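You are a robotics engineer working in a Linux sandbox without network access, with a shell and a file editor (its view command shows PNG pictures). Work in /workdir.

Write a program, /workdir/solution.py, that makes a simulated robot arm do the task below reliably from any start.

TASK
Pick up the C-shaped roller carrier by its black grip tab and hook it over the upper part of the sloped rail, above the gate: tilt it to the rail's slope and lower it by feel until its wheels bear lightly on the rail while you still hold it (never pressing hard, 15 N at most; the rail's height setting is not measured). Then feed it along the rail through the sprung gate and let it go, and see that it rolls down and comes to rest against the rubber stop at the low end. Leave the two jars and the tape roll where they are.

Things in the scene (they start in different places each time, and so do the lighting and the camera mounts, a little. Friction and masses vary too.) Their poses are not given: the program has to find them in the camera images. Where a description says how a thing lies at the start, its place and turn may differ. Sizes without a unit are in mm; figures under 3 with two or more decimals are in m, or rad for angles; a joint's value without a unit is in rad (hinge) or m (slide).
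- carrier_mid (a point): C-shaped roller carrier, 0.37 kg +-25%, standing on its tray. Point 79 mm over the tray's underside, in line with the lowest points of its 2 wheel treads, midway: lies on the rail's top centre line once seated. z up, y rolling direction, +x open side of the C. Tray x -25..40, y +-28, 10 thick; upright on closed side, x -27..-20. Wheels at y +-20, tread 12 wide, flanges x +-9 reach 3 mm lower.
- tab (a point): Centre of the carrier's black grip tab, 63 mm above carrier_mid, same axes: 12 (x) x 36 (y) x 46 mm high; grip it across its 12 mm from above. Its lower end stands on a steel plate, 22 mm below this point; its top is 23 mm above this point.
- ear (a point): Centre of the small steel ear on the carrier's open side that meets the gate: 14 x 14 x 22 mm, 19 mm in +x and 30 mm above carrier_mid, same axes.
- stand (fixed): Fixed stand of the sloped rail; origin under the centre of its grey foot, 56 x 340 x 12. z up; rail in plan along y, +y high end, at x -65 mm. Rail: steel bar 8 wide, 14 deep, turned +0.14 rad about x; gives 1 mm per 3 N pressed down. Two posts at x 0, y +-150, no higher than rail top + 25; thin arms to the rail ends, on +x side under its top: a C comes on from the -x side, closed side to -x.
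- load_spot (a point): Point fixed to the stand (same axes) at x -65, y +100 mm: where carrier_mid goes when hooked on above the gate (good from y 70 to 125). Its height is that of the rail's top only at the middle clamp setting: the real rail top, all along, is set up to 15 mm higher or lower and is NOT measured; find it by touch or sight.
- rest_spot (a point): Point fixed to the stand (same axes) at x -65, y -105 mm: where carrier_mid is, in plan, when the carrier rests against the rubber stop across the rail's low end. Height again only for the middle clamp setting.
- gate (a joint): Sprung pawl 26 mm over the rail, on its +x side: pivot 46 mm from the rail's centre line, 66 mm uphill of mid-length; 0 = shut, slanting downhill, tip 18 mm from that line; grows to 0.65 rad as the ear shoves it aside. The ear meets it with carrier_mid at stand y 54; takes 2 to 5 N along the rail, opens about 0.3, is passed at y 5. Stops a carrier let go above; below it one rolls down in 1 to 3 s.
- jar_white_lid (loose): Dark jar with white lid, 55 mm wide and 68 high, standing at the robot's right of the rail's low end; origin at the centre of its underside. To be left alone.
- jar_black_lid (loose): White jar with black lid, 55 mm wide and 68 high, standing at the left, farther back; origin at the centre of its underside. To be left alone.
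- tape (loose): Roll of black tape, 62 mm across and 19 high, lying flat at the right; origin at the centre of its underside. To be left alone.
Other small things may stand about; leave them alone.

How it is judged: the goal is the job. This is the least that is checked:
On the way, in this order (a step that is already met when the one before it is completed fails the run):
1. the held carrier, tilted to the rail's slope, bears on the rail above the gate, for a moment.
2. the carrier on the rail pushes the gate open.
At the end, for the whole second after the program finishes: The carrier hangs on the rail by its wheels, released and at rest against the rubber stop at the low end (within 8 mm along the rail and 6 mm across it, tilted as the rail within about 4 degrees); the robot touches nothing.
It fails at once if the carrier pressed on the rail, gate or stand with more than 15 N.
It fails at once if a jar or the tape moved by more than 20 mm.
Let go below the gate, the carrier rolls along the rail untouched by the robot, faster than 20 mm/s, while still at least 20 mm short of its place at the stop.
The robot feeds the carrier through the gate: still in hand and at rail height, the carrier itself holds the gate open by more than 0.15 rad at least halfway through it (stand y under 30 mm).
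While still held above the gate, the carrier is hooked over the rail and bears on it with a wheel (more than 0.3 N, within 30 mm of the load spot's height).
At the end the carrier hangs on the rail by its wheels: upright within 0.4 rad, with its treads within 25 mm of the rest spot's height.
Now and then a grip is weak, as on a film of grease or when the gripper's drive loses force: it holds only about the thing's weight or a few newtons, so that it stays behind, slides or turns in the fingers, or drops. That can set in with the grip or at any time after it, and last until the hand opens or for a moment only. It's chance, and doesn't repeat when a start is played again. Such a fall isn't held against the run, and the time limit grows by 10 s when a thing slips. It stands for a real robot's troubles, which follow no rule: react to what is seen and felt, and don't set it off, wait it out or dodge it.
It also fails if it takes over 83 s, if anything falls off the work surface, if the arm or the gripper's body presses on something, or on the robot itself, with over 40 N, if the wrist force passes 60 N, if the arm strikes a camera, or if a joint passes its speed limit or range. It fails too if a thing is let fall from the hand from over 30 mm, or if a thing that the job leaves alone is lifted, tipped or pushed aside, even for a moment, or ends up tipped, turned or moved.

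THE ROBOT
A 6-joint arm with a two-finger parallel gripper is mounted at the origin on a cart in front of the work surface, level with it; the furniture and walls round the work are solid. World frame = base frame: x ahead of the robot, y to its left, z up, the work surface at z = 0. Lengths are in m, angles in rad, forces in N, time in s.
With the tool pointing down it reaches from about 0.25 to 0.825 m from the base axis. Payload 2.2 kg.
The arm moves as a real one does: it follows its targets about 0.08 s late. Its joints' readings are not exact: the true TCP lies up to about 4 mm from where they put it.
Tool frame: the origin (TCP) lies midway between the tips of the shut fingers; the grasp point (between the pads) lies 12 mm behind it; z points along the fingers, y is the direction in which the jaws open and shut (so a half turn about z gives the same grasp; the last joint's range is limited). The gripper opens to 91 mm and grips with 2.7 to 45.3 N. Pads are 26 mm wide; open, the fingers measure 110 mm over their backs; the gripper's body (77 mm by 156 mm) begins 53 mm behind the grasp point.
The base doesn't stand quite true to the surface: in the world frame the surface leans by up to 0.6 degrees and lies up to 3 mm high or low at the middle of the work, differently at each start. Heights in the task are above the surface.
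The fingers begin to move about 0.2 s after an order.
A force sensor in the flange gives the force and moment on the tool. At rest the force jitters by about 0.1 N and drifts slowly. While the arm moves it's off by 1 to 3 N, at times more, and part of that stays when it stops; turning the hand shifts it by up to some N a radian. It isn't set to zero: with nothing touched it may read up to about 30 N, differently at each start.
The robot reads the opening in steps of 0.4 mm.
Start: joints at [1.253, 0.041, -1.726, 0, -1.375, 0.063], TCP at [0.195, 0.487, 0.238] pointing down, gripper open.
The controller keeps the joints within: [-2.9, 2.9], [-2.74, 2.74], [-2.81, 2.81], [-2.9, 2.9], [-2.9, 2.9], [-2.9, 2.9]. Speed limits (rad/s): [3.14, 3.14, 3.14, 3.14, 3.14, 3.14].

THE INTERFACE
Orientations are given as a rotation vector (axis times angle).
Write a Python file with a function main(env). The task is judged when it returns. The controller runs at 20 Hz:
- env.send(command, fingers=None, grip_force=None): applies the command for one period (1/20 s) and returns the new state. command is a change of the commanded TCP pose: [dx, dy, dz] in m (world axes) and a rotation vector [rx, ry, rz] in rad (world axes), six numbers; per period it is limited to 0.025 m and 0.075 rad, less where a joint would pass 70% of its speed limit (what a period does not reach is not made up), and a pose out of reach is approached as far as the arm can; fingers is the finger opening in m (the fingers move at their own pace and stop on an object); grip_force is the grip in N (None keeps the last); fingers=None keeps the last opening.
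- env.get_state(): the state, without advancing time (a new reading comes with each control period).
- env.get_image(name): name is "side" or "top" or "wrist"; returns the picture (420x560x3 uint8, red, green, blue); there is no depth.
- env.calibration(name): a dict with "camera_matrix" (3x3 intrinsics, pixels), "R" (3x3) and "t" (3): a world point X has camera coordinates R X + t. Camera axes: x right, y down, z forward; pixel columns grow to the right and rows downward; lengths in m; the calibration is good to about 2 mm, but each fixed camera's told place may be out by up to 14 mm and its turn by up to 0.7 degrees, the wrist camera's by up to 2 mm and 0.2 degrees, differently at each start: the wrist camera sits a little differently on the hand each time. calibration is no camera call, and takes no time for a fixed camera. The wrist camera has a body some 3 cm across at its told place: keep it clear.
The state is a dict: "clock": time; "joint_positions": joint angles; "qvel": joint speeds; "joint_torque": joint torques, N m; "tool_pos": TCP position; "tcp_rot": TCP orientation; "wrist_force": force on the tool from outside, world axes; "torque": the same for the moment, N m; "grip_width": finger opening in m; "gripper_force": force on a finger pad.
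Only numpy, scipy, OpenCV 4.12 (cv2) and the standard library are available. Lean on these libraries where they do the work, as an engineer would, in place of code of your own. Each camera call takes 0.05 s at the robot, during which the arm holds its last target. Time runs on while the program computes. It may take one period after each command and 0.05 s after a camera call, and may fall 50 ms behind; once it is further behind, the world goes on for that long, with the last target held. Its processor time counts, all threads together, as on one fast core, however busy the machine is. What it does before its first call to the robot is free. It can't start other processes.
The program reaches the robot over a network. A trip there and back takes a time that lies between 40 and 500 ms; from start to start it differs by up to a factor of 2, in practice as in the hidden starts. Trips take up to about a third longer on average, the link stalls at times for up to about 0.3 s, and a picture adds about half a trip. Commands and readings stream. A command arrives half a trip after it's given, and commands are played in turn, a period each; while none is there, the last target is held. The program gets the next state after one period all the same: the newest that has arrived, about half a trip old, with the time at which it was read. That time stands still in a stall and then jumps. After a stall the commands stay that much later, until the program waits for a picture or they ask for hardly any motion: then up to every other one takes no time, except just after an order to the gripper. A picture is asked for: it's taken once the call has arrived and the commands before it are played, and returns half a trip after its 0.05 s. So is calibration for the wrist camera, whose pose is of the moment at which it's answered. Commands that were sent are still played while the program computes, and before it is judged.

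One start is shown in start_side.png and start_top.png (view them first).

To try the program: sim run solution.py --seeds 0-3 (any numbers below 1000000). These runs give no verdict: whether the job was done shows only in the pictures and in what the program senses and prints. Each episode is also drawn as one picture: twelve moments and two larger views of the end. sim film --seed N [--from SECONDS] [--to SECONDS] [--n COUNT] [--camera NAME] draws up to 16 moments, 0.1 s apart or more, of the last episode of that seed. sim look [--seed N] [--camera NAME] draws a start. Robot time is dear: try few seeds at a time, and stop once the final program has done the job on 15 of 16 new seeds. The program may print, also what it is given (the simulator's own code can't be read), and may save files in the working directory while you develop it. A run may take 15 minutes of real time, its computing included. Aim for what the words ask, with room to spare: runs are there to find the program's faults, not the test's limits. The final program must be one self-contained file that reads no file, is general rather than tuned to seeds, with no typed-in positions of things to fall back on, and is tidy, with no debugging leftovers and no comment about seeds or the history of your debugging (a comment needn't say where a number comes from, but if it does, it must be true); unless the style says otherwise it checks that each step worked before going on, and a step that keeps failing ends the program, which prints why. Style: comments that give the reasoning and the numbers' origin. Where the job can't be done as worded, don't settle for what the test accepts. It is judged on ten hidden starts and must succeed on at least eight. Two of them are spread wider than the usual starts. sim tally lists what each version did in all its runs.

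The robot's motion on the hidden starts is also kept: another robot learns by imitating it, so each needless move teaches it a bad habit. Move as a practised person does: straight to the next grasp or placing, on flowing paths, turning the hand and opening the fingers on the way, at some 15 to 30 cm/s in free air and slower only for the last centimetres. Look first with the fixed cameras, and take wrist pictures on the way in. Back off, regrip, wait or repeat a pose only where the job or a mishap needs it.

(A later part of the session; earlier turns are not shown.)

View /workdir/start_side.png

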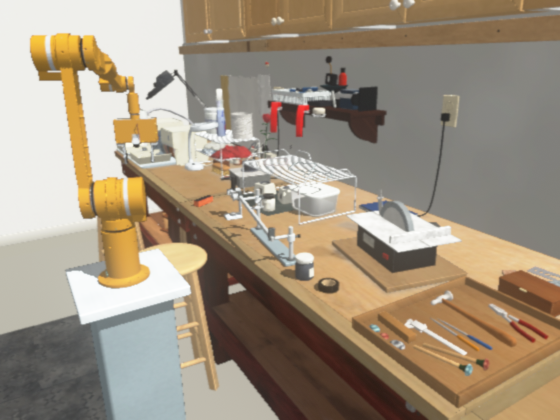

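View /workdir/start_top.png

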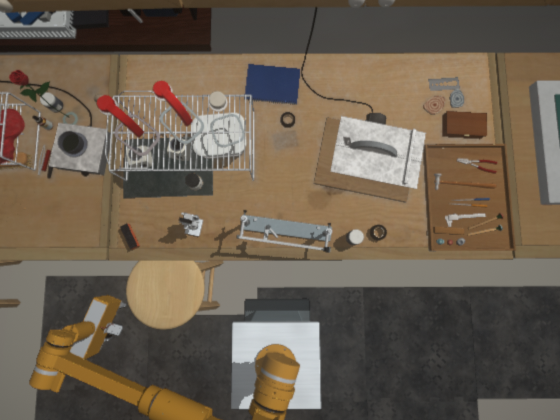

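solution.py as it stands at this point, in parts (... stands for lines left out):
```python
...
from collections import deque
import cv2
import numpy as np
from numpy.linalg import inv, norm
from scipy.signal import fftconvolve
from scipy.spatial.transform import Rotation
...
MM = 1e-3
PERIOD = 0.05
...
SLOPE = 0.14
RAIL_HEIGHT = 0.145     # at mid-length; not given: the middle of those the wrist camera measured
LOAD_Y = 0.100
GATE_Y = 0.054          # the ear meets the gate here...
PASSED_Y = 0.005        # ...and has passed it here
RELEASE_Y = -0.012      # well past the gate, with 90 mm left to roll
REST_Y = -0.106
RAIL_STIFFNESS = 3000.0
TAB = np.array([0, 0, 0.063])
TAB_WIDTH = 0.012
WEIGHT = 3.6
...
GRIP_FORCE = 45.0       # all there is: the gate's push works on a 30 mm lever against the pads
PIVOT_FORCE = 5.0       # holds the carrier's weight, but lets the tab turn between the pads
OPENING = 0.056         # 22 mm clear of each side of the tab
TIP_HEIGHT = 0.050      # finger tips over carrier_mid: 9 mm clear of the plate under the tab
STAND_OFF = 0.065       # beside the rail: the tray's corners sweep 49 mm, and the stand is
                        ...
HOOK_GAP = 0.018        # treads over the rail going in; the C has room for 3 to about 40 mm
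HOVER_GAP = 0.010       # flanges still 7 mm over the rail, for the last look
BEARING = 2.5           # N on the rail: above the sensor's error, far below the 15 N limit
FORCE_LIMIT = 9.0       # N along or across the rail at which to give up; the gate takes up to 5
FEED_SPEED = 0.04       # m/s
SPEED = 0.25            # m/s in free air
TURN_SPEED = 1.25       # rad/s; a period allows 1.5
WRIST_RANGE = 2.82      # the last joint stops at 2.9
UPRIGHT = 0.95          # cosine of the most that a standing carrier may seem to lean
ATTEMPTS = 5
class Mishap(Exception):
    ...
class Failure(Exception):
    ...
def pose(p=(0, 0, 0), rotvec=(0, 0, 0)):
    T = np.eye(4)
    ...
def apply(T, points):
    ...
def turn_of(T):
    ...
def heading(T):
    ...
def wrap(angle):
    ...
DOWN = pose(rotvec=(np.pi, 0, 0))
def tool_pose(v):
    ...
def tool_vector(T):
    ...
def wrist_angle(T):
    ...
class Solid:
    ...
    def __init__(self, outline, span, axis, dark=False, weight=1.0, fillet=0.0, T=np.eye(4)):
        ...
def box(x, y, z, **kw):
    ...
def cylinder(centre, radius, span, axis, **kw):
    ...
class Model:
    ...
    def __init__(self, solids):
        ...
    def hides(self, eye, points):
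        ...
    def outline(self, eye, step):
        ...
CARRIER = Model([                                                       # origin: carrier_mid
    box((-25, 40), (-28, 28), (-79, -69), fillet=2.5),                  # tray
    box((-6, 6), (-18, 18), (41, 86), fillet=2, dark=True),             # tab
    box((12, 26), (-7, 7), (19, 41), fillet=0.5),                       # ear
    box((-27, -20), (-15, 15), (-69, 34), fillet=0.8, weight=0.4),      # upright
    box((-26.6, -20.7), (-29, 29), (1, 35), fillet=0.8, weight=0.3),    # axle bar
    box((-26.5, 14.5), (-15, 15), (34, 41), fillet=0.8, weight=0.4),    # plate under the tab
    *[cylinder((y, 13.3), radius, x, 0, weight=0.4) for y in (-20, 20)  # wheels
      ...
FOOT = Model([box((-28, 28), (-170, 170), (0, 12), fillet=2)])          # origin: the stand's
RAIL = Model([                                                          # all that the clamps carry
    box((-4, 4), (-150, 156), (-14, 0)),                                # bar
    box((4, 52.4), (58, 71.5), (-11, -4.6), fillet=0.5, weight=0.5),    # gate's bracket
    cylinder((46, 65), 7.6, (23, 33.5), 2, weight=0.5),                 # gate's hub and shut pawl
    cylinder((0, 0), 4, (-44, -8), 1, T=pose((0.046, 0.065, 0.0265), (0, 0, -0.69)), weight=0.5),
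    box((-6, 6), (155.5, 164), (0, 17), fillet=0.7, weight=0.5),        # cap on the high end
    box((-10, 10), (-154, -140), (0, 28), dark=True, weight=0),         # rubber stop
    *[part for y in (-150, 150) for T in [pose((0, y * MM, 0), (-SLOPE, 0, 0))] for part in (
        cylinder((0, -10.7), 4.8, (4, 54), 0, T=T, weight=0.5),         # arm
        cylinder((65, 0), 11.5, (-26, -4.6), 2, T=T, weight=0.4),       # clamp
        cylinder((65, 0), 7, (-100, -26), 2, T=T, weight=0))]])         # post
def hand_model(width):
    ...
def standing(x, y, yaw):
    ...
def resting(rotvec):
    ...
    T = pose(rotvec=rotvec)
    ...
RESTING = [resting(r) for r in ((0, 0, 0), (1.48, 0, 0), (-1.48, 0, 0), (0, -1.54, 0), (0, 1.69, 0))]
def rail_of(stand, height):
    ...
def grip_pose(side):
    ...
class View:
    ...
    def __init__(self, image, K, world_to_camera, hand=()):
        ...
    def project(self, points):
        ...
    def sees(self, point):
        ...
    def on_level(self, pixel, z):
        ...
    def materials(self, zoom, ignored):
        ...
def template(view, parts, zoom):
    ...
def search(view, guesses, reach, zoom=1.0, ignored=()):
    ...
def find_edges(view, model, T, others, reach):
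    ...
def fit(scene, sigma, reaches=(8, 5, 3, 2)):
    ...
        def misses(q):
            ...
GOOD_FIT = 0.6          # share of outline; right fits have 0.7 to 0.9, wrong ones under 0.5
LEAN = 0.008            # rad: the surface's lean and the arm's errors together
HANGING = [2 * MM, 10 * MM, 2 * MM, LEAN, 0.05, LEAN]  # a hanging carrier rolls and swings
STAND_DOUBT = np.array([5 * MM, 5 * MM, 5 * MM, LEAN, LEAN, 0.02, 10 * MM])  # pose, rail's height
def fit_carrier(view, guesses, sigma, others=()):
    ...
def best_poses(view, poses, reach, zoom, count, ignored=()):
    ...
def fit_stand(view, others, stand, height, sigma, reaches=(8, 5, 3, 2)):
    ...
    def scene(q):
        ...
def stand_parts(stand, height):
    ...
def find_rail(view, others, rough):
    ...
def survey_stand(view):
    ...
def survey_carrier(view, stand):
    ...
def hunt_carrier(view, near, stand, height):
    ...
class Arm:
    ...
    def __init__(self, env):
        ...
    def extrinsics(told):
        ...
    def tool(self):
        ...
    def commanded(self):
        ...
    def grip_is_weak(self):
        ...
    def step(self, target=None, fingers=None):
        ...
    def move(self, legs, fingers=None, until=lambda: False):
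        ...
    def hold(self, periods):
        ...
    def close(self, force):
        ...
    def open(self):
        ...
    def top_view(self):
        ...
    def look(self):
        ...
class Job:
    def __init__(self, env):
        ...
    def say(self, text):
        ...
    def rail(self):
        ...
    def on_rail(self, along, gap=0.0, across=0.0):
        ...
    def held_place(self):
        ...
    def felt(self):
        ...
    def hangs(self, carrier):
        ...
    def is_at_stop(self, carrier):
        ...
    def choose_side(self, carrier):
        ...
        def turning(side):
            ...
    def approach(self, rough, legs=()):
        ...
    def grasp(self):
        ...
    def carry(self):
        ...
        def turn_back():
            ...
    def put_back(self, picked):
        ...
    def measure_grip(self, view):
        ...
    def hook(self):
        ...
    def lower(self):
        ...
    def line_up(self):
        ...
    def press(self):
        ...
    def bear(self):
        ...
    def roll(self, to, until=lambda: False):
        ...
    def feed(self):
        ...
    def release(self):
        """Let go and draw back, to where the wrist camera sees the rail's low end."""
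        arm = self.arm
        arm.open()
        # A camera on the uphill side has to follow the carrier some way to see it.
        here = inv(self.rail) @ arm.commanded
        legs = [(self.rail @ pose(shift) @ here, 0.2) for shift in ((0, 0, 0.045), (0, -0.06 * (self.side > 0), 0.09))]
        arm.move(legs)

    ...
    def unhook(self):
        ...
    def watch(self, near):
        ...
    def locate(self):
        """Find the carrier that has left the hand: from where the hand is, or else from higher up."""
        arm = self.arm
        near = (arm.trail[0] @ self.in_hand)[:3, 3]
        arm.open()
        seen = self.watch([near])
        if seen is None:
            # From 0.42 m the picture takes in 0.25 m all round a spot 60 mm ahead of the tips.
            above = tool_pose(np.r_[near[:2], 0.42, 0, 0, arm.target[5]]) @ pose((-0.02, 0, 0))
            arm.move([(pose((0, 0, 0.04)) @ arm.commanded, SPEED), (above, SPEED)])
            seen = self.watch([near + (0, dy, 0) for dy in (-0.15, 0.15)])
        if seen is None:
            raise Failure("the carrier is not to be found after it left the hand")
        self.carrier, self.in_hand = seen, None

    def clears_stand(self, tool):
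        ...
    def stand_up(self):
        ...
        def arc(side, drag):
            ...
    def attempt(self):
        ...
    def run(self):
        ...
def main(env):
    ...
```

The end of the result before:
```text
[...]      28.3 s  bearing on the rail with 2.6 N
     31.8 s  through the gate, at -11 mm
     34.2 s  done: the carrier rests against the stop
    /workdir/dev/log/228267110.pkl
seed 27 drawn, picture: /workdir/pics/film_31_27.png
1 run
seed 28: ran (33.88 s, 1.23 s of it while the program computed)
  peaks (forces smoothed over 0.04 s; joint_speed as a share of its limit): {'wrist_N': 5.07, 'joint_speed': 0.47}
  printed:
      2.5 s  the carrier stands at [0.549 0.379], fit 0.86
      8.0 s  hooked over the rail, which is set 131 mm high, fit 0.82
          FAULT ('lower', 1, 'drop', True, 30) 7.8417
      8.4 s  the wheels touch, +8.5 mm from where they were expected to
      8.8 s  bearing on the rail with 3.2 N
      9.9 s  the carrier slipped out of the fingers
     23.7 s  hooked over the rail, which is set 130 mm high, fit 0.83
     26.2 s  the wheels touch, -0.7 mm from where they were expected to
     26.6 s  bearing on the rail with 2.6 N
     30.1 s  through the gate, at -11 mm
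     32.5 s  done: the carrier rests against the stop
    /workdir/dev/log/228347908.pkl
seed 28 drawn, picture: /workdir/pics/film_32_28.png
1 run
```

```bash
cd /workdir; awk 'length>110{print FILENAME": "FNR": "length}' solution.py; python3 -m pyflakes solution.py 2>&1 | head; sed -n '1,62p;345,900p' solution.py | head -c 29000
```

```text
solution.py: 453: 111
solution.py: 455: 120
solution.py: 479: 115
solution.py: 487: 113
solution.py: 659: 111
solution.py: 683: 112
solution.py: 695: 114
solution.py: 752: 119
solution.py: 776: 111
solution.py: 891: 119
"""Hang the roller carrier on the sloped rail, feed it through the gate and let it roll to the stop.

The top camera gives the rough places of the carrier and the stand. Everything that needs
millimetres is measured with the wrist camera, by fitting solid models to the picture's edges.
The wheels leave the rail only 2 mm of play each side, less than the arm's and the camera's
errors, so the held carrier and the rail are measured in the same pictures, where those errors
cancel. The last millimetres down, and the pressure while feeding, go by the force sensor.

Poses are 4 x 4 matrices, in m; the models' sizes are in mm.
"""
from collections import deque

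import cv2
import numpy as np
from numpy.linalg import inv, norm
from scipy.signal import fftconvolve
from scipy.spatial.transform import Rotation

cv2.setNumThreads(1)  # all threads' time is charged, so more of them gain nothing

MM = 1e-3
PERIOD = 0.05

# The job, from the task's description. Places "along" the rail are y in the rail's frame,
# whose origin is on the bar's top at mid-length; a seated carrier has that frame's axes.
SLOPE = 0.14
RAIL_HEIGHT = 0.145     # at mid-length; not given: the middle of those the wrist camera measured
LOAD_Y = 0.100
GATE_Y = 0.054          # the ear meets the gate here...
PASSED_Y = 0.005        # ...and has passed it here
RELEASE_Y = -0.012      # well past the gate, with 90 mm left to roll
REST_Y = -0.106
RAIL_STIFFNESS = 3000.0
TAB = np.array([0, 0, 0.063])
TAB_WIDTH = 0.012
WEIGHT = 3.6

# Choices.
GRIP_FORCE = 45.0       # all there is: the gate's push works on a 30 mm lever against the pads
PIVOT_FORCE = 5.0       # holds the carrier's weight, but lets the tab turn between the pads
OPENING = 0.056         # 22 mm clear of each side of the tab
TIP_HEIGHT = 0.050      # finger tips over carrier_mid: 9 mm clear of the plate under the tab
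STAND_OFF = 0.065       # beside the rail: the tray's corners sweep 49 mm, and the stand is
                        # known to about 10 mm before the wrist camera has seen it
HOOK_GAP = 0.018        # treads over the rail going in; the C has room for 3 to about 40 mm
HOVER_GAP = 0.010       # flanges still 7 mm over the rail, for the last look
BEARING = 2.5           # N on the rail: above the sensor's error, far below the 15 N limit
FORCE_LIMIT = 9.0       # N along or across the rail at which to give up; the gate takes up to 5
FEED_SPEED = 0.04       # m/s
SPEED = 0.25            # m/s in free air
TURN_SPEED = 1.25       # rad/s; a period allows 1.5
WRIST_RANGE = 2.82      # the last joint stops at 2.9
UPRIGHT = 0.95          # cosine of the most that a standing carrier may seem to lean
ATTEMPTS = 5


class Mishap(Exception):
    """A step didn't work, but the job can be taken up again."""


class Failure(Exception):
    """The job can't be carried on."""
    out *= np.sign(((px - view.project(apply(T, rows[:, 6:9]))) * out).sum(1))[:, None]
    s = np.arange(-reach - 2, reach + 2.1, 0.5)
    grid = px[:, None] + s[None, :, None] * out[:, None]
    profile = sum(cv2.remap(view.rgb, (grid + k * along[:, None]).astype(np.float32), None,
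                            cv2.INTER_LINEAR, borderMode=cv2.BORDER_REPLICATE) for k in (-1, 0, 1)) / 3
    # A shadow changes only the brightness, so a change of hue (steel to wood) counts for more.
    log = np.log(profile + 12)
    change = log[:, 4:] - log[:, :-4]
    brighter, redder = change.mean(2), change[..., 0] - change[..., 2]
    strength = np.where(rows[:, 10:11] > 0, np.maximum(brighter, 0),
                        np.hypot(0.5 * np.minimum(np.abs(brighter), 0.7), 1.5 * np.maximum(redder, 0)))
    s, strength = s[4:-4], strength[:, 2:-2]
    best = np.argmax(strength * np.exp(-0.5 * (s / (0.8 * reach)) ** 2), 1)
    # The edge itself is at the centroid of the plain colour gradient round that peak.
    slope = norm(profile[:, 2:] - profile[:, :-2], axis=2)
    i, window = np.arange(len(rows)), np.arange(-3, 4)
    w = slope[i[:, None], best[:, None] + 3 + window] ** 2 + 1e-6
    shift = s[best] + 0.5 * (w * window).sum(1) / w.sum(1)
    clear = np.clip((strength[i, best] - 0.04) / 0.25, 0, 1)
    return rows[:, :3], out, px + shift[:, None] * out, rows[:, 9], clear


def fit(scene, sigma, reaches=(8, 5, 3, 2)):
    """Fit the parameters of `scene` to the pictures' edges, searching less far in each round.

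    scene(q) lists (view, model, pose, [(model, pose) that may hide it]); `sigma` is how far
    each parameter may well be from 0. Returns q, and for each entry the share of its outline
    that has an edge within a pixel.
    """
    sigma = np.asarray(sigma, float)
    q = np.zeros(len(sigma))
    for reach in reaches:
        found = [find_edges(*entry, reach) for entry in scene(q * sigma)]
        weight = np.concatenate([f[3] * f[4] for f in found])

        def misses(q):
            return [((view.project(apply(T, f[0])) - f[2]) * f[1]).sum(1)
                    for (view, _, T, _), f in zip(scene(q * sigma), found)]

        # Gauss-Newton with Cauchy weights; the prior holds what the picture doesn't show.
        r = np.concatenate(misses(q))
        J = np.array([np.concatenate(misses(q + d)) - r for d in 1e-3 * np.eye(len(q))]).T / 1e-3
        dq = np.zeros(len(q))
        for scale in np.geomspace(reach / 2, max(0.5, reach / 5), 6):
            w = weight / (1 + ((r + J @ dq) / scale) ** 2) / (1 + scale ** 2)
            dq = -np.linalg.solve(J.T * w @ J + np.eye(len(q)), J.T * w @ r + q)
        q = q + dq
    shares = [(f[3] * (f[4] > 0.25) * (np.abs(m) < 1)).sum() / (f[3].sum() + 5)
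              for f, m in zip(found, misses(q))]
    return q * sigma, shares


# ---------------------------------------------------------------- finding things
GOOD_FIT = 0.6          # share of outline; right fits have 0.7 to 0.9, wrong ones under 0.5
LEAN = 0.008            # rad: the surface's lean and the arm's errors together
HANGING = [2 * MM, 10 * MM, 2 * MM, LEAN, 0.05, LEAN]  # a hanging carrier rolls and swings
STAND_DOUBT = np.array([5 * MM, 5 * MM, 5 * MM, LEAN, LEAN, 0.02, 10 * MM])  # pose, rail's height


def fit_carrier(view, guesses, sigma, others=()):
    """The best of the edge fits from these poses: (share, pose)."""
    results = [(0.0, np.eye(4))]
    for T in guesses:
        q, [share] = fit(lambda q: [(view, CARRIER, T @ pose(q[:3], q[3:]), list(others))], sigma)
        results.append((share, T @ pose(q[:3], q[3:])))
        if share > 0.75:
            break
    return max(results, key=lambda r: r[0])


def best_poses(view, poses, reach, zoom, count, ignored=()):
    """The `count` best of these carrier poses, each slid to where it matches the picture."""
    ranked = search(view, [[(CARRIER, T)] for T in poses], reach, zoom, ignored)
    return [parts[0][1] for _, parts in ranked[:count]]


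def fit_stand(view, others, stand, height, sigma, reaches=(8, 5, 3, 2)):
    """Fit the stand and its rail's height, partly hidden by `others`: (share, stand, height)."""
    def scene(q):
        foot, rail = stand_parts(stand @ pose(q[:3], q[3:6]), height + q[6])
        return [(view, *rail, others), (view, *foot, others + [rail])]

    q, shares = fit(scene, sigma, reaches)
    return np.mean(shares), stand @ pose(q[:3], q[3:6]), height + q[6]


def stand_parts(stand, height):
    return [(FOOT, stand), (RAIL, rail_of(stand, height))]


def find_rail(view, others, rough):
    """The stand in a wrist picture, knowing its place roughly and the rail's height not at all."""
    fits = []
    for reach, turns in ((0.02, [0]), (0.045, [-0.04, 0, 0.04])):
        guesses = [stand_parts(rough @ pose(rotvec=(0, 0, a)), RAIL_HEIGHT + h * MM)
                   for h in range(-18, 19, 6) for a in turns]
        for _, [(_, stand), (_, rail)] in search(view, guesses, reach, 0.5, others)[:4]:
            fits.append(fit_stand(view, others, stand, (inv(stand) @ rail)[2, 3], STAND_DOUBT))
            if fits[-1][0] > 0.77:
                return fits[-1]
    return max(fits, key=lambda r: r[0])


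def survey_stand(view):
    """The stand in the top picture. It runs across in front of the robot, its rail nearest."""
    guesses = [stand_parts(pose((0.55, y, 0), (0, 0, a)), RAIL_HEIGHT)
               for y in (-0.15, 0.15) for a in np.arange(-0.72, 0.73, 0.08)]
    stand = search(view, guesses, 0.22, 0.5)[0][1][0][1]
    guesses = [stand_parts(stand @ pose(rotvec=(0, 0, a)), RAIL_HEIGHT) for a in np.arange(-0.08, 0.081, 0.02)]
    stand = search(view, guesses, 0.02)[0][1][0][1]
    share, stand, _ = fit_stand(view, [], stand, RAIL_HEIGHT, [5 * MM, 5 * MM, 1e-5, 1e-5, 1e-5, 0.03, 10 * MM], (2, 2))
    if share < 0.5:
        raise Failure("the stand is not to be seen")
    return stand


def survey_carrier(view, stand):
    """The standing carrier in the top picture, anywhere on the bench within the arm's reach."""
    tiles = [(x, y) for x in (0.47, 0.67) for y in np.arange(-0.6, 0.61, 0.2) if np.hypot(x, y) < 0.85]
    ignored = stand_parts(stand, RAIL_HEIGHT)
    poses = [standing(x, y, a) for x, y in tiles for a in np.arange(6) * np.pi / 3]
    rough = best_poses(view, poses, 0.11, 1, 20, ignored)
    places = []
    for T in rough:
        if len(places) < 3 and all(norm(T[:2, 3] - p) > 0.05 for p in places):
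            places.append(T[:2, 3])
    guesses = [[(CARRIER, standing(*p, a))] for p in places for a in np.arange(24) * np.pi / 12]
    score, [(_, carrier)] = search(view, guesses, 0.025, 1, ignored)[0]
    if score < 0.7:  # the carrier scores 0.8 to 1.05, the bench's clutter up to 0.66
        raise Failure("the carrier is not to be seen standing on the bench")
    return carrier


def hunt_carrier(view, near, stand, height):
    """The carrier wherever a slip may have left it: hanging on the rail, or on the bench near a spot in `near`."""
    rail = rail_of(stand, height)
    parts = stand_parts(stand, height)
    places = [rail @ pose((0, y, 0)) for y in np.arange(REST_Y, 0.13, 0.012)]
    guesses = best_poses(view, [T for T in places if view.sees(T[:3, 3])], 0.005, 0.5, 2)
    best = fit_carrier(view, guesses, HANGING, parts[1:])
    if best[0] < 0.7:
        turns = [pose(rotvec=(0, 0, a)) for a in np.arange(12) * np.pi / 6]
        rough = best_poses(view, [pose((*p[:2], 0)) @ turn @ T for p in near for turn in turns for T in RESTING],
                           0.18, 0.25, 16, parts)
        finer = [pose(T[:3, 3]) @ pose(rotvec=(0, 0, a)) @ pose(-T[:3, 3]) @ T
                 for T in rough for a in np.arange(-0.3, 0.31, 0.12)]
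        guesses = best_poses(view, finer, 0.03, 0.5, 6, parts)
        best = max(best, fit_carrier(view, guesses, [8 * MM] * 3 + [0.06] * 3, parts[1:]), key=lambda r: r[0])
    return best


# ---------------------------------------------------------------- the arm
class Arm:
    """Streams smooth paths to the robot and keeps track of the commanded pose."""

    def __init__(self, env):
        self.env = env
        told = env.calibration("wrist")
        self.state = env.get_state()
        self.target = tool_vector(self.tool)
        # The told camera pose follows the joints' readings, so its mounting is needed only once.
        self.K = told["camera_matrix"]
        self.tool_to_camera = self.extrinsics(told) @ self.tool
        self.holding = False
        self.squeeze = GRIP_FORCE
        self.trail = deque([self.tool], 6)              # the tool's poses over the last 0.3 s
        self.resting_force = self.state["wrist_force"]  # the sensor's reading at the last pause

    @staticmethod
    def extrinsics(told):
        return np.vstack([np.c_[told["R"], told["t"]], [0, 0, 0, 1]])

    @property
    def tool(self):
        return pose(self.state["tool_pos"], self.state["tcp_rot"])

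    @property
    def commanded(self):
        return tool_pose(self.target)

    @property
    def grip_is_weak(self):
        return self.state["gripper_force"] < 0.6 * self.squeeze

    def step(self, target=None, fingers=None):
        """One period, towards a tool vector."""
        target = self.target if target is None else target
        turn = turn_of(tool_pose(target) @ inv(self.commanded))
        self.state = self.env.send(np.r_[target[:3] - self.target[:3], turn], fingers, self.squeeze)
        self.target = target
        self.trail.append(self.tool)
        if self.holding and self.state["grip_width"] < TAB_WIDTH - 3 * MM:
            self.holding = False
            raise Mishap("the carrier slipped out of the fingers")

    def move(self, legs, fingers=None, until=lambda: False):
        """Flow through (pose, speed) legs; returns False if `until` cut the move short.

        Each leg is run at its speed; smoothing over 0.45 s rounds the corners and eases the
        start and the stop.
        """
        points = [self.target]
        for T, speed in legs:
            a, b = points[-1], tool_vector(T)
            seconds = max(norm(b[:3] - a[:3]) / speed, norm(b[3:] - a[3:]) / TURN_SPEED)
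            points += list(np.linspace(a, b, int(seconds / PERIOD) + 2)[1:])
        window = np.hanning(11)[1:-1, None]
        steps = fftconvolve(np.diff(points, axis=0), window / window.sum(), axes=0)
        for target in self.target + np.cumsum(steps, 0):
            self.step(target, fingers)
            fingers = None
            if until():
                return False
        return True

    def hold(self, periods):
        forces = []
        for _ in range(periods):
            self.step()
            forces.append(self.state["wrist_force"])
        self.resting_force = np.mean(forces[-3:], 0)

    def close(self, force):
        """Shut the fingers and wait for them to squeeze, or to stop; returns the opening."""
        self.squeeze = force
        self.step(fingers=0.0)
        widths = []
        while len(widths) < 40:
            self.step()
            widths.append(self.state["grip_width"])
            stopped = len(widths) > 3 and widths[-4] - widths[-1] < 0.5 * MM and widths[-1] < OPENING - 8 * MM
            if stopped or not self.grip_is_weak:
                break
        return widths[-1]

    def open(self):
        """Open the fingers and wait until they are clear of the tab."""
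        self.holding = False
        self.step(fingers=OPENING)
        for _ in range(40):
            if self.state["grip_width"] > 0.8 * OPENING:
                return
            self.step()
        raise Failure("the fingers don't open")

    def top_view(self):
        told = self.env.calibration("top")
        return View(self.env.get_image("top"), told["camera_matrix"], self.extrinsics(told))

    def look(self):
        """A wrist picture, once the arm has caught up with its target."""
        self.hold(3)
        image = self.env.get_image("wrist")
        self.state = self.env.get_state()
        lag = inv(self.commanded) @ self.tool
        if norm(lag[:3, 3]) > 8 * MM or norm(turn_of(lag)) > 0.04:
            self.target = tool_vector(self.tool)  # a limit cut some command short, for good
        hand = (hand_model(self.state["grip_width"]), self.tool)
        return View(image, self.K, self.tool_to_camera @ inv(self.tool), [hand])


# ---------------------------------------------------------------- the job
class Job:
    def __init__(self, env):
        self.arm = Arm(env)
        top = self.arm.top_view()
        self.stand, self.height = survey_stand(top), RAIL_HEIGHT
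        self.carrier = survey_carrier(top, self.stand)  # its pose when last seen out of the hand
        self.in_hand = None                 # its pose in the tool frame; None unless gripped since
        self.side = None                    # of the carrier, that the wrist camera is on
        self.camera_offset = 0.0            # how far off centre the camera sees a gripped tab
        self.has_borne = False              # the wheels have borne on the rail at the load spot
        self.was_fed = False                # it has been seen through the gate, still in hand
        # While the held carrier is on the rail: its commanded place, and the force sensor's zero.
        self.along = self.gap = self.zero = None

    def say(self, text):
        print(f"{self.arm.state['clock']:5.1f} s  {text}")

    @property
    def rail(self):
        return rail_of(self.stand, self.height)

    def on_rail(self, along, gap=0.0, across=0.0):
        """The tool's pose that puts the held carrier there in the rail's frame."""
        return self.rail @ pose((across, along, gap)) @ inv(self.in_hand)

    def held_place(self):
        """Where the held carrier is in the rail's frame: across, along, gap."""
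        return (inv(self.rail) @ self.arm.tool @ self.in_hand)[:3, 3]

    def felt(self):
        """The force on the held carrier, in the rail's frame."""
        return self.rail[:3, :3].T @ (self.arm.state["wrist_force"] - self.zero)

    def hangs(self, carrier):
        T = inv(self.rail) @ carrier
        return abs(T[0, 3]) < 6 * MM and abs(T[2, 3]) < 8 * MM and norm(turn_of(T)) < 0.2

    def is_at_stop(self, carrier):
        T = inv(self.rail) @ carrier
        return self.hangs(carrier) and abs(T[1, 3] - REST_Y) < 6 * MM and norm(turn_of(T)) < 0.07

    def choose_side(self, carrier):
        """Of the two grips half a turn apart, the reachable one with less turning in all."""
        def turning(side):
            pick, place = carrier @ grip_pose(side), self.rail @ pose((0, LOAD_Y, 0)) @ grip_pose(side)
            yaws = [self.arm.target[5], tool_vector(pick)[5], tool_vector(place)[5]]
            return np.abs(np.diff(yaws)).sum() + 100 * (abs(wrist_angle(pick)) > WRIST_RANGE - 0.15)

        return min((-1, 1), key=turning)

    # ------------------------------------------------------------ picking up
    def approach(self, rough, legs=()):
        """Come in, by way of `legs`, over a carrier known roughly, and measure it; False if it's not there."""
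        self.side = self.choose_side(rough)
        # The tips stay 39 mm over the tab, as the top camera may be out by 30 mm sideways.
        self.arm.move([*legs, (pose((0, 0, 0.075)) @ rough @ grip_pose(self.side), SPEED)], OPENING)
        view = self.arm.look()
        for turns in (np.arange(-0.3, 0.31, 0.1), np.arange(0, 2 * np.pi, 0.15)):
            guesses = best_poses(view, [rough @ pose(rotvec=(0, 0, a)) for a in turns], 0.045, 0.5, 3)
            share, seen = fit_carrier(view, guesses, [0.01, 0.01, 0.005, LEAN, LEAN, 0.1])
            if share > GOOD_FIT:
                self.carrier, self.in_hand = seen, None
                self.say(f"the carrier stands at {np.round(seen[:2, 3], 3)}, fit {share:.2f}")
                return True
        return False

    def grasp(self):
        arm = self.arm
        if abs(wrist_angle(self.carrier @ grip_pose(self.side))) > WRIST_RANGE:
            self.side = -self.side
        if self.hangs(self.carrier):
            # Leaning on the gate skews it a little; the fingers set it straight as they shut.
            self.carrier = self.rail @ pose((inv(self.rail) @ self.carrier)[:3, 3] * (0, 1, 1))
        grip = self.carrier @ grip_pose(self.side) @ pose((0, -self.camera_offset, 0))
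        off = inv(grip) @ arm.commanded
        legs = [(grip @ pose((0, 0, -0.012)), 0.15), (grip, 0.06)]
        if off[2, 3] > -0.012 and abs(off[1, 3]) < 0.008 and norm(turn_of(off)) < 0.3 and abs(off[0, 3]) < 0.03:
            legs = legs[1:]  # the fingers are still round the tab
        else:
            # Line up while the tips are over the tab, which goes 36 mm deep between them.
            legs.insert(0, (grip @ pose((0, 0, -0.048)), 0.15))
            if off[2, 3] > -0.045:
                legs.insert(0, (pose((0, 0, 0.055 + off[2, 3])) @ arm.commanded, 0.15))
        arm.move(legs)
        empty = arm.state["wrist_force"]
        width = arm.close(GRIP_FORCE)
        # The pads centre the tab and square it up; along them it stays where it was.
        seen = inv(arm.tool) @ self.carrier
        self.in_hand = pose((seen[0, 3], self.camera_offset, seen[2, 3] - TIP_HEIGHT)) @ inv(grip_pose(self.side))
        if abs(width - TAB_WIDTH) > 2.5 * MM:
            raise Mishap(f"the fingers closed to {width / MM:.0f} mm, not on the tab")
        arm.holding = True
        self.along = None
        if self.hangs(self.carrier):
            self.measure_grip(arm.look())
            self.zero = empty - (0, 0, WEIGHT)
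            self.line_up()

    def carry(self):
        """Lift the carrier and bring it round the rail's high end to its -x side, tilted."""
        arm = self.arm
        picked = arm.target
        # Straight up at first, so that a carrier which stays behind isn't dragged over.
        start, end = pose((0, 0, 0.045)) @ arm.commanded, self.on_rail(LOAD_Y, HOOK_GAP, -STAND_OFF)
        a, b = tool_vector(start), tool_vector(end)
        legs = [(start, 0.18)]
        here = apply(inv(self.stand), a[:3])
        if here[0] > -0.055 - STAND_OFF and here[1] > 0.17:
            # Round the cap on the high end (stand x -65, y 161 mm) at the same distance.
            corner = apply(self.stand, (-0.057 - STAND_OFF, 0.153 + STAND_OFF, 0))[:2]
            first, second = norm(corner - a[:2]), norm(b[:2] - corner)
            via = a + (b - a) * first / (first + second)
            via[:2] = corner
            legs.append((tool_pose(via), SPEED))

        # With a weak grip, make for the nearer support: the spot it came from, or the rail.
        def turn_back():
            return arm.grip_is_weak and norm(arm.target[:2] - picked[:2]) < 0.6 * norm(arm.target[:2] - b[:2])

        if not arm.move(legs + [(end, SPEED)], until=turn_back):
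            self.put_back(picked)
            raise Mishap("the grip went weak, so the carrier was put down")

    def put_back(self, picked):
        arm = self.arm
        # From 42 mm up the tray clears the bench, however far the tab has slid down the pads.
        if arm.target[2] > picked[2] + 0.042:
            arm.move([(tool_pose(np.r_[picked[:2], picked[2] + 0.042, picked[3:5], arm.target[5]]), SPEED)])
        seen = self.measure_grip(arm.look())
        down = pose((*seen[:2, 3], self.carrier[2, 3] + 1 * MM), (0, 0, heading(seen)))
        if seen[2, 3] > down[2, 3] + 1 * MM:
            arm.move([(down @ inv(self.in_hand), 0.06)])
        arm.open()

    def measure_grip(self, view):
        """See how the carrier lies in the hand, and return its pose.

        It can slide and turn only along the pads; sideways only the camera's mounting is in doubt.
        """
        expected, rail = self.arm.tool @ self.in_hand, [(RAIL, self.rail)]
        sigma = [1.5 * MM, 5 * MM, 5 * MM, 0.05, LEAN, LEAN]
        best = fit_carrier(view, [expected], sigma, rail)
        if best[0] < 0.72:
            pivot = pose(TAB)
            slipped = [expected @ pose((0, slide, -drop)) @ pivot @ pose(rotvec=(a, 0, 0)) @ inv(pivot)
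                       for slide in (-0.02, 0, 0.02) for drop in (0, 0.014, 0.028) for a in np.arange(-0.4, 0.41, 0.1)]
            guesses = best_poses(view, slipped, 0.01, 0.5, 5)
            best = max(best, fit_carrier(view, guesses, sigma, rail), key=lambda r: r[0])
        share, seen = best
        if share < 0.5:
            raise Mishap("the carrier is not to be made out in the hand")
        change = inv(expected) @ seen
        if norm(change[:3, 3]) > 4 * MM or norm(turn_of(change)) > 0.03:
            self.say(f"the carrier has moved in the fingers by {norm(change[:3, 3]) / MM:.0f} mm and "
                     f"{norm(turn_of(change)):.2f} rad, fit {share:.2f}")
        self.in_hand = inv(self.arm.tool) @ seen
        self.camera_offset = apply(self.in_hand, TAB)[1]
        return seen

    # ------------------------------------------------------------ on the rail
    def hook(self):
        """Measure the rail from beside it, slide the C over it, and measure again from there."""
        arm = self.arm
        view = arm.look()
        share, stand, height = find_rail(view, [(CARRIER, self.measure_grip(view))], self.stand)
        if share < GOOD_FIT:
            raise Mishap("the rail is not to be made out from beside it")
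        self.stand, self.height = stand, height
        legs = [(self.on_rail(LOAD_Y, HOOK_GAP, -0.03), 0.15),
                (self.on_rail(LOAD_Y, HOOK_GAP - 0.003, -0.003), 0.1), (self.on_rail(LOAD_Y, HOVER_GAP), 0.04)]
        _, along, gap = self.held_place()
        if abs(along - LOAD_Y) > 0.02 or not -0.005 < gap < 0.045:  # too far out to correct on the way
            legs.insert(0, (self.on_rail(LOAD_Y, HOOK_GAP, -STAND_OFF), 0.15))
        arm.move(legs)
        # The joints' play is up to a millimetre over that move, half of what the wheels allow.
        view = arm.look()
        others = [(CARRIER, self.measure_grip(view))]
        share, stand, height = fit_stand(view, others, self.stand, self.height, 0.3 * STAND_DOUBT, (4, 2, 2))
        if share < GOOD_FIT:
            raise Mishap("the rail is not to be made out under the wheels")
        self.stand, self.height = stand, height
        self.say(f"hooked over the rail, which is set {height / MM:.0f} mm high, fit {share:.2f}")

    def lower(self):
        """Lower the carrier by feel until its wheels bear on the rail."""
        arm = self.arm
        gap, self.zero = HOVER_GAP, arm.resting_force
        off = inv(self.on_rail(LOAD_Y, gap)) @ arm.commanded
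        if norm(off[:3, 3]) > 4 * MM or norm(turn_of(off)) > 0.02:  # it has shifted in the fingers
            arm.move([(self.on_rail(LOAD_Y, gap), 0.05)])
            arm.hold(3)
            self.zero = arm.resting_force
        history, touching = [], 0
        while touching < 2:
            across, _, now = self.held_place()
            if gap < -8 * MM or len(history) > 200:
                raise Mishap("the wheels don't find the rail")
            # The sensor's error wanders, so compare with what it read just higher up.
            higher = [force for at, force in history if at > now + 1.5 * MM][-8:]
            if len(higher) == 8:
                self.zero = np.mean(higher, 0)
            history.append((now, arm.state["wrist_force"]))
            touching = touching + 1 if self.felt()[2] > 1.3 else 0
            # Sight has been good to 3 mm, so creep from 5 mm. The command never leads the
            # reading by more than 2.5 mm (7.5 N), however late that is. A joint that reverses
            # sticks and sends the hand aside for a moment: the flanges wait for that to pass.
            if gap > 5 * MM:
                gap -= 0.012 * PERIOD
            elif not touching and now - gap < 2.5 * MM and abs(across) < 1.2 * MM:
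                gap -= 0.004 * PERIOD
            arm.step(tool_vector(self.on_rail(LOAD_Y, gap)))
        # Take back the command's lead, which would else turn into pressure.
        self.along, self.gap = LOAD_Y, max(gap, self.held_place()[2] - 0.6 * MM)
        self.say(f"the wheels touch, {self.held_place()[2] / MM:+.1f} mm from where they were expected to")

    def line_up(self):
        """After the grip has changed on the rail, ease the carrier square to it again."""
        _, self.along, gap = self.held_place()
        self.gap = gap + 1.5 * MM
        self.arm.move([(self.on_rail(self.along, self.gap), 0.02)])

    def press(self):
        """One period at the commanded place along the rail, holding the pressure at BEARING."""
        force = self.felt()
        if norm(force[:2]) > FORCE_LIMIT or force[2] > FORCE_LIMIT + 2:
            raise Mishap(f"the carrier is caught on something, with {norm(force):.0f} N")
        # PI control on the rail's spring; half a second is slow enough for the link's delay.
        excess = np.clip(force[2] - BEARING, -2, 8) / RAIL_STIFFNESS
        self.gap += excess * PERIOD / 0.5
        if abs(self.gap) > 0.012:
            raise Mishap("the wheels have lost the rail")
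        self.arm.step(tool_vector(self.on_rail(self.along, self.gap + 0.25 * excess)))
        return force[2]

    def bear(self):
        """Rest the wheels on the rail at the load spot for a moment."""
        forces = []
        while len(forces) < 8 or min(forces[-6:]) < 1.0:
            if len(forces) > 60:
                raise Mishap("the wheels don't bear on the rail")
            forces.append(self.press())
        self.has_borne = True
        self.say(f"bearing on the rail with {np.mean(forces[-6:]):.1f} N")

    def roll(self, to, until=lambda: False):
        """Roll the held carrier along the rail; returns False if `until` cut that short."""
        count = int(abs(to - self.along) / FEED_SPEED / PERIOD) + 1
        for step in np.convolve(np.full(count, (to - self.along) / count), np.full(10, 0.1)):
            self.along += step
            self.press()
            if until():
                return False
        return True

    def feed(self):
        """Push the carrier through the gate, and see that it is through and still on the rail."""
        arm = self.arm
        for _ in range(2):
```

```bash
cd /workdir; python3 - <<'E'
s=open('solution.py').read()
def R(a,b):
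    global s
    assert a in s,a
    s=s.replace(a,b)
R('''        widths = []
        while len(widths) < 40:
            self.step()
            widths.append(self.state["grip_width"])
''','''        widths = [self.state["grip_width"]]
        for _ in range(40):
            clock = self.state["clock"]
            self.step()
            if self.state["clock"] > clock:  # in a stall of the link the fingers only seem to stop
                widths.append(self.state["grip_width"])
''')
R("> 8 * MM or norm(turn_of(lag)) > 0.04","> 12 * MM or norm(turn_of(lag)) > 0.06")
R("if fits[-1][0] > 0.77","if fits[-1][0] > 0.75")
R("# all there is: the gate's","# the most it has: the gate's")
R("GRIP_FORCE = 45.0       # the most it has: the gate's push works on a 30 mm lever against the pads","GRIP_FORCE = 45.0       # nearly the most: the gate's push twists the pads with a 30 mm lever")
R("RAIL_STIFFNESS = 3000.0\nTAB = np.array([0, 0, 0.063])\nTAB_WIDTH = 0.012\nWEIGHT = 3.6\n","RAIL_STIFFNESS = 3000   # N/m\nTAB = (0, 0, 0.063)     # its centre, in the carrier's frame\nTAB_WIDTH = 0.012\nWEIGHT = 3.6            # N, give or take a quarter\n")
R("REST_Y = -0.106\n","REST_Y = -0.106         # -105 mm in plan\n")
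R('''            # Sight has been good to 3 mm, so creep from 5 mm. The command never leads the
            # reading by more than 2.5 mm (7.5 N), however late that is. A joint that reverses
            # sticks and sends the hand aside for a moment: the flanges wait for that to pass.
''','''            # The height by sight is good to about 3 mm, so creep from 5 mm, and wait whenever
            # the command leads the reading by 2.5 mm (7.5 N), however late that is. A joint that
            # reverses sticks, sending the hand aside for a moment: the flanges wait for that too.
''')
R('''    """The stand in the top picture. It runs across in front of the robot, its rail nearest."""
''','''    """The stand in the top picture. It runs across in front of the robot, its rail nearest."""
    # Two windows of 0.44 m cover the bench within reach; any turn up to 40 degrees is tried.
''')
R('''    guesses = [stand_parts(stand @ pose(rotvec=(0, 0, a)), RAIL_HEIGHT) for a in np.arange(-0.08, 0.081, 0.02)]
''','''    guesses = [stand_parts(stand @ pose(rotvec=(0, 0, a)), RAIL_HEIGHT) for a in np.linspace(-0.08, 0.08, 9)]
''')
R('''    share, stand, _ = fit_stand(view, [], stand, RAIL_HEIGHT, [5 * MM, 5 * MM, 1e-5, 1e-5, 1e-5, 0.03, 10 * MM], (2, 2))
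''','''    flat = [5 * MM, 5 * MM, 1e-5, 1e-5, 1e-5, 0.03, 10 * MM]  # from so far, only its plan shows
    share, stand, _ = fit_stand(view, [], stand, RAIL_HEIGHT, flat, (2, 2))
''')
R('''"""The carrier wherever a slip may have left it: hanging on the rail, or on the bench near a spot in `near`."""''','''"""The free carrier, hanging on the rail or on the bench near one of the spots `near`: (share, pose)."""''')
R('''        rough = best_poses(view, [pose((*p[:2], 0)) @ turn @ T for p in near for turn in turns for T in RESTING],
                           0.18, 0.25, 16, parts)
''','''        poses = [pose((*p[:2], 0)) @ turn @ T for p in near for turn in turns for T in RESTING]
        rough = best_poses(view, poses, 0.18, 0.25, 16, parts)
''')
R('''        best = max(best, fit_carrier(view, guesses, [8 * MM] * 3 + [0.06] * 3, parts[1:]), key=lambda r: r[0])
''','''        on_bench = fit_carrier(view, guesses, [8 * MM] * 3 + [0.06] * 3, parts[1:])
        best = max(best, on_bench, key=lambda r: r[0])
''')
R('''        if off[2, 3] > -0.012 and abs(off[1, 3]) < 0.008 and norm(turn_of(off)) < 0.3 and abs(off[0, 3]) < 0.03:
''','''        if (np.abs(off[:3, 3]) < (0.03, 0.008, 0.012)).all() and norm(turn_of(off)) < 0.3:
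''')
R('''        self.in_hand = pose((seen[0, 3], self.camera_offset, seen[2, 3] - TIP_HEIGHT)) @ inv(grip_pose(self.side))
''','''        shift = (seen[0, 3], self.camera_offset, seen[2, 3] - TIP_HEIGHT)
        self.in_hand = pose(shift) @ inv(grip_pose(self.side))
''')
R('''                       for slide in (-0.02, 0, 0.02) for drop in (0, 0.014, 0.028) for a in np.arange(-0.4, 0.41, 0.1)]
''','''                       for slide in (-0.02, 0, 0.02) for drop in (0, 0.014, 0.028)
                       for a in np.linspace(-0.4, 0.4, 9)]
''')
R('''                (self.on_rail(LOAD_Y, HOOK_GAP - 0.003, -0.003), 0.1), (self.on_rail(LOAD_Y, HOVER_GAP), 0.04)]
''','''                (self.on_rail(LOAD_Y, HOOK_GAP - 0.003, -0.003), 0.1),
                (self.on_rail(LOAD_Y, HOVER_GAP), 0.04)]
''')
R('''        legs = [(self.rail @ pose(shift) @ here, 0.2) for shift in ((0, 0, 0.045), (0, -0.06 * (self.side > 0), 0.09))]
        arm.move(legs)
''','''        follow = -0.06 if self.side > 0 else 0.0
        arm.move([(self.rail @ pose(shift) @ here, 0.2) for shift in ((0, 0, 0.045), (0, follow, 0.09))])
''')
R('''            # From 0.42 m the picture takes in 0.25 m all round a spot 60 mm ahead of the tips.
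            above = tool_pose(np.r_[near[:2], 0.42, 0, 0, arm.target[5]]) @ pose((-0.02, 0, 0))
''','''            # From 0.42 m up the picture takes in at least 0.2 m of the bench all round.
            above = tool_pose(np.r_[near[:2], 0.42, 0, 0, arm.target[5]])
''')
R('''    def put_back(self, picked):
''','''    def put_back(self, picked):
        """Set the carrier down again near the tool vector at which it was `picked` up."""
''')
R('''    def grasp(self):
''','''    def grasp(self):
        """Grip the tab of the standing or hanging carrier."""
''')
R('''    def hold(self, periods):
''','''    def hold(self, periods):
        """Stay put, and note what the force sensor reads at rest."""
''')
R('''        # The joints' play is up to a millimetre over that move, half of what the wheels allow.
''','''        # The arm's readings can be a millimetre out over that move, half of the wheels' play.
''')
open('solution.py','w').write(s)
E
awk 'length>112{print FNR": "length}' solution.py; sed -n '/def feed/,$p' solution.py; sim run solution.py --seeds 100-107
```

```text
    def feed(self):
        """Push the carrier through the gate, and see that it is through and still on the rail."""
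        arm = self.arm
        for _ in range(2):
            # A weak grip wouldn't open the gate; the shut gate keeps the carrier for a fresh one.
            if not self.roll(RELEASE_Y, until=lambda: arm.grip_is_weak and self.along > GATE_Y):
                self.roll(GATE_Y + 4 * MM)
                arm.open()
                raise Mishap("the grip went weak, so the carrier was left at the gate")
            view = arm.look()
            seen = self.measure_grip(view)
            share, stand, height = fit_stand(view, [(CARRIER, seen)], self.stand, self.height,
                                             0.3 * STAND_DOUBT, (4, 2))
            across, along, _ = (inv(rail_of(stand, height) if share > GOOD_FIT else self.rail) @ seen)[:3, 3]
            if abs(across) > 3.2 * MM:  # 2 mm of play and a millimetre's doubt
                raise Mishap("the rail isn't between the wheels' flanges")
            if along < PASSED_Y - 5 * MM:
                self.was_fed = True
                self.say(f"through the gate, at {along / MM:.0f} mm")
                return
            self.line_up()
        arm.open()
        raise Mishap("the carrier slides in the fingers instead of passing the gate")

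    def release(self):
        """Let go and draw back, to where the wrist camera sees the rail's low end."""
        arm = self.arm
        arm.open()
        # A camera on the uphill side has to follow the carrier some way to see it.
        here = inv(self.rail) @ arm.commanded
        follow = -0.06 if self.side > 0 else 0.0
        arm.move([(self.rail @ pose(shift) @ here, 0.2) for shift in ((0, 0, 0.045), (0, follow, 0.09))])

    # ------------------------------------------------------------ after letting go, or a slip
    def unhook(self):
        """Back out to the side of the rail, the carrier still in hand."""
        across, along, gap = self.held_place()
        gap = max(gap, HOOK_GAP)
        self.arm.move([(self.on_rail(along, gap, across), 0.08), (self.on_rail(along, gap, -STAND_OFF), 0.15),
                       (self.on_rail(LOAD_Y, HOOK_GAP, -STAND_OFF), 0.15)])
        self.along = None

    def watch(self, near):
        """The free carrier's pose once it has come to rest, or None if it isn't in sight."""
        last, misses = None, 0
        for _ in range(25):
            view = self.arm.look()
            share, seen = fit_carrier(view, [] if last is None else [last], HANGING, [(RAIL, self.rail)])
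            if share < GOOD_FIT:
                share, seen = hunt_carrier(view, near, self.stand, self.height)
            if share < GOOD_FIT:
                last, misses = None, misses + 1
                if misses == 2:
                    break
            elif last is not None and np.abs(view.project(apply(seen, CARRIER.corners))
                                             - view.project(apply(last, CARRIER.corners))).mean() < 0.4:
                return seen
            else:
                last = seen
        return None

    def locate(self):
        """Find the carrier that has left the hand: from where the hand is, or else from higher up."""
        arm = self.arm
        near = (arm.trail[0] @ self.in_hand)[:3, 3]
        arm.open()
        seen = self.watch([near])
        if seen is None:
            # From 0.42 m up the picture takes in at least 0.2 m of the bench all round.
            above = tool_pose(np.r_[near[:2], 0.42, 0, 0, arm.target[5]])
            arm.move([(pose((0, 0, 0.04)) @ arm.commanded, SPEED), (above, SPEED)])
            seen = self.watch([near + (0, dy, 0) for dy in (-0.15, 0.15)])
        if seen is None:
            raise Failure("the carrier is not to be found after it left the hand")
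        self.carrier, self.in_hand = seen, None

    def clears_stand(self, tool):
        """Whether the gripper and the camera, and all above them, keep 8 mm from the stand."""
        points = RAIL.outline(np.array([0, 0, 2.0]), 8 * MM)[:, :3]
        x, y, z = apply(inv(tool) @ self.rail, points).T / MM
        fingers = (np.abs(x) < 21) & (np.abs(y) < 50) & (z < 8)
        body = (np.abs(x) < 47) & (np.abs(y) < 86) & (z < -57)
        camera = (np.hypot(x - 85, y - 22) < 25) & (z < -125)
        return not (fingers | body | camera).any()

    def stand_up(self):
        """Raise a fallen carrier by its tab, rolling it over its tray's edge onto the tray."""
        arm, lying = self.arm, self.carrier
        tray = apply(lying, CARRIER.solids[0].corners[:4])
        edge = tray[np.argsort(tray[:, 2])[:2]].mean(0)
        axis = np.cross(lying[:3, 2], (0, 0, 1))
        axis /= norm(axis)
        angle = np.arccos(lying[2, 2])
        tab = apply(lying, TAB)

        def arc(side, drag):
            # The tab turns between the pads. Near upright the carrier's weight has too little
            # lever for that, so the hand itself turns through the last 0.4 rad.
            yaw = np.arctan2(axis[1], axis[0]) + side * np.pi / 2
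            return [pose(edge + drag * a / angle + apply(pose(rotvec=axis * a), tab - edge),
                         axis * max(0, a - angle + 0.4))
                    @ pose((0, 0, -0.014), (0, 0, yaw)) @ DOWN for a in np.linspace(0, angle, 12)]

        # Where the hand would meet the stand, draw the carrier off past the high end meanwhile.
        for drag in np.outer((0, 0.04, 0.08, 0.12), self.stand[:3, 1]):
            arcs = [path for path in (arc(-1, drag), arc(1, drag))
                    if all(abs(wrist_angle(T)) < WRIST_RANGE - 0.1 and self.clears_stand(T) for T in path)]
            if arcs:
                break
        else:
            raise Failure("the carrier has fallen over where the hand can't get at it")
        path = min(arcs, key=lambda path: abs(tool_vector(path[0])[5] - arm.target[5]))
        over = path[0].copy()
        over[2, 3] = max(0.2, arm.target[2] - 0.1)  # higher than the stand until over the tab
        arm.move([(over, SPEED), (path[0] @ pose((0, 0, -0.07)), SPEED)])
        # Seen from far off, it may be some millimetres out: shift the arc to where it is now seen.
        share, seen = fit_carrier(arm.look(), [lying], [5 * MM] * 3 + [0.03] * 3, [(RAIL, self.rail)])
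        shift = apply(seen, TAB) - tab if share > GOOD_FIT else np.zeros(3)
        path = [pose(shift) @ T for T in path]
        arm.move([(path[0] @ pose((0, 0, -0.015)), 0.15), (path[0], 0.06)])
        if arm.close(PIVOT_FORCE) > TAB_WIDTH - 3 * MM:
            arm.move([(T, 0.1) for T in path[1:]])
            arm.hold(4)
        raised = pose(edge + drag + shift, axis * angle) @ pose(-edge) @ lying
        self.in_hand = inv(arm.tool) @ raised
        arm.open()
        if not self.approach(raised, [(arm.commanded @ pose((0, 0, -0.06)), 0.15)]):
            raise Mishap("the fallen carrier didn't stand up")

    def attempt(self):
        """Take the job up wherever it stands; returns once the carrier rests at the stop."""
        arm = self.arm
        if arm.holding:
            self.unhook()
        else:
            if self.in_hand is not None:
                self.locate()
            if self.was_fed and self.is_at_stop(self.carrier):
                return
            if not self.hangs(self.carrier) and self.carrier[2, 2] < UPRIGHT:
                self.say("the carrier has fallen over")
                self.stand_up()
            self.grasp()
            if self.along is None:
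                self.carry()
            elif self.along < PASSED_Y:  # it got past the gate by itself, or stuck on the way down
                self.roll(max(self.along, REST_Y + 0.02))
                self.unhook()
        if self.along is None:
            self.hook()
            self.lower()
            self.bear()
        elif not self.has_borne:  # it dropped onto the rail before it was lowered
            self.roll(LOAD_Y)
            self.bear()
        self.feed()
        self.release()
        self.locate()
        if not self.is_at_stop(self.carrier):
            raise Mishap("the carrier has not come to rest at the stop")

    def run(self):
        rough = self.carrier
        if not self.approach(rough):
            raise Failure("the wrist camera doesn't find the carrier where the top camera saw it")
        # The top camera is out by nearly as much at the stand as it was at the carrier.
        self.stand = pose((*(self.carrier[:2, 3] - rough[:2, 3]), 0)) @ self.stand
        for _ in range(ATTEMPTS):
            try:
                self.attempt()
                self.say("done: the carrier rests against the stop")
                return
            except Mishap as mishap:
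                self.say(mishap)
                why = mishap
        raise Failure(f"{ATTEMPTS} attempts have failed; in the last, {why}")


def main(env):
    try:
        Job(env).run()
    except Failure as why:
        print("stopped:", why)
seed 100: ran (19.44 s, 1.03 s of it while the program computed)
  peaks (forces smoothed over 0.04 s; joint_speed as a share of its limit): {'wrist_N': 6.05, 'joint_speed': 0.5}
  printed:
      2.9 s  the carrier stands at [0.496 0.35 ], fit 0.84
      8.9 s  hooked over the rail, which is set 158 mm high, fit 0.81
     11.5 s  the wheels touch, -0.4 mm from where they were expected to
     11.9 s  bearing on the rail with 2.6 N
     15.4 s  through the gate, at -12 mm
     18.1 s  done: the carrier rests against the stop
seed 101: ran (19.49 s, 0.97 s of it while the program computed)
  peaks (forces smoothed over 0.04 s; joint_speed as a share of its limit): {'wrist_N': 5.07, 'joint_speed': 0.33}
  printed:
      3.0 s  the carrier stands at [0.486 0.394], fit 0.88
     10.2 s  hooked over the rail, which is set 133 mm high, fit 0.85
     12.0 s  the wheels touch, +2.7 mm from where they were expected to
     12.4 s  bearing on the rail with 2.3 N
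     15.9 s  through the gate, at -11 mm
     18.2 s  done: the carrier rests against the stop
seed 102: ran (19.55 s, 0.68 s of it while the program computed)
  peaks (forces smoothed over 0.04 s; joint_speed as a share of its limit): {'wrist_N': 4.67, 'joint_speed': 0.38}
  printed:
      2.8 s  the carrier stands at [0.509 0.39 ], fit 0.81
      9.9 s  hooked over the rail, which is set 148 mm high, fit 0.82
     12.2 s  the wheels touch, +0.6 mm from where they were expected to
     12.6 s  bearing on the rail with 2.6 N
     16.1 s  through the gate, at -11 mm
     18.2 s  done: the carrier rests against the stop
seed 103: ran (19.39 s, 0.69 s of it while the program computed)
  peaks (forces smoothed over 0.04 s; joint_speed as a share of its limit): {'wrist_N': 4.52, 'joint_speed': 0.36}
  printed:
      2.9 s  the carrier stands at [0.46 0.25], fit 0.82
     10.2 s  hooked over the rail, which is set 151 mm high, fit 0.84
     11.8 s  the wheels touch, +2.3 mm from where they were expected to
     12.2 s  bearing on the rail with 2.7 N
     15.8 s  through the gate, at -11 mm
     18.1 s  done: the carrier rests against the stop
seed 104: ran (17.77 s, 0.56 s of it while the program computed)
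  peaks (forces smoothed over 0.04 s; joint_speed as a share of its limit): {'wrist_N': 4.91, 'joint_speed': 0.22}
  printed:
      2.4 s  the carrier stands at [0.522 0.292], fit 0.81
      7.7 s  hooked over the rail, which is set 138 mm high, fit 0.78
     10.1 s  the wheels touch, -0.6 mm from where they were expected to
     10.4 s  bearing on the rail with 2.6 N
     14.0 s  through the gate, at -11 mm
     16.4 s  done: the carrier rests against the stop
seed 105: ran (21.82 s, 0.91 s of it while the program computed)
  peaks (forces smoothed over 0.04 s; joint_speed as a share of its limit): {'wrist_N': 5.54, 'joint_speed': 0.37}
  printed:
      2.5 s  the carrier stands at [0.534 0.351], fit 0.81
      8.4 s  the rail is not to be made out under the wheels
     11.6 s  hooked over the rail, which is set 144 mm high, fit 0.80
     14.3 s  the wheels touch, -1.0 mm from where they were expected to
     14.7 s  bearing on the rail with 2.4 N
     18.2 s  through the gate, at -11 mm
     20.5 s  done: the carrier rests against the stop
seed 106: ran (19.58 s, 1.21 s of it while the program computed)
  peaks (forces smoothed over 0.04 s; joint_speed as a share of its limit): {'wrist_N': 4.89, 'joint_speed': 0.34}
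  printed:
      2.9 s  the carrier stands at [0.529 0.31 ], fit 0.87
      9.2 s  hooked over the rail, which is set 157 mm high, fit 0.82
     11.4 s  the wheels touch, +0.8 mm from where they were expected to
     11.8 s  bearing on the rail with 2.6 N
     15.4 s  through the gate, at -10 mm
     18.3 s  done: the carrier rests against the stop
seed 107: ran (18.6 s, 0.47 s of it while the program computed)
  peaks (forces smoothed over 0.04 s; joint_speed as a share of its limit): {'wrist_N': 5.81, 'joint_speed': 0.6}
  printed:
      3.0 s  the carrier stands at [0.563 0.253], fit 0.87
      8.8 s  hooked over the rail, which is set 146 mm high, fit 0.81
     11.1 s  the wheels touch, -0.2 mm from where they were expected to
     11.5 s  bearing on the rail with 2.1 N
     15.0 s  through the gate, at -12 mm
     17.3 s  done: the carrier rests against the stop
seed 100 drawn, picture: /workdir/pics/film_40_100.png
seed 101 drawn, picture: /workdir/pics/film_40_101.png
seed 102 drawn, picture: /workdir/pics/film_40_102.png
seed 103 drawn, picture: /workdir/pics/film_40_103.png
seed 104 drawn, picture: /workdir/pics/film_40_104.png
seed 105 drawn, picture: /workdir/pics/film_40_105.png
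seed 106 drawn, picture: /workdir/pics/film_40_106.png
seed 107 drawn, picture: /workdir/pics/film_40_107.png
8 run
```

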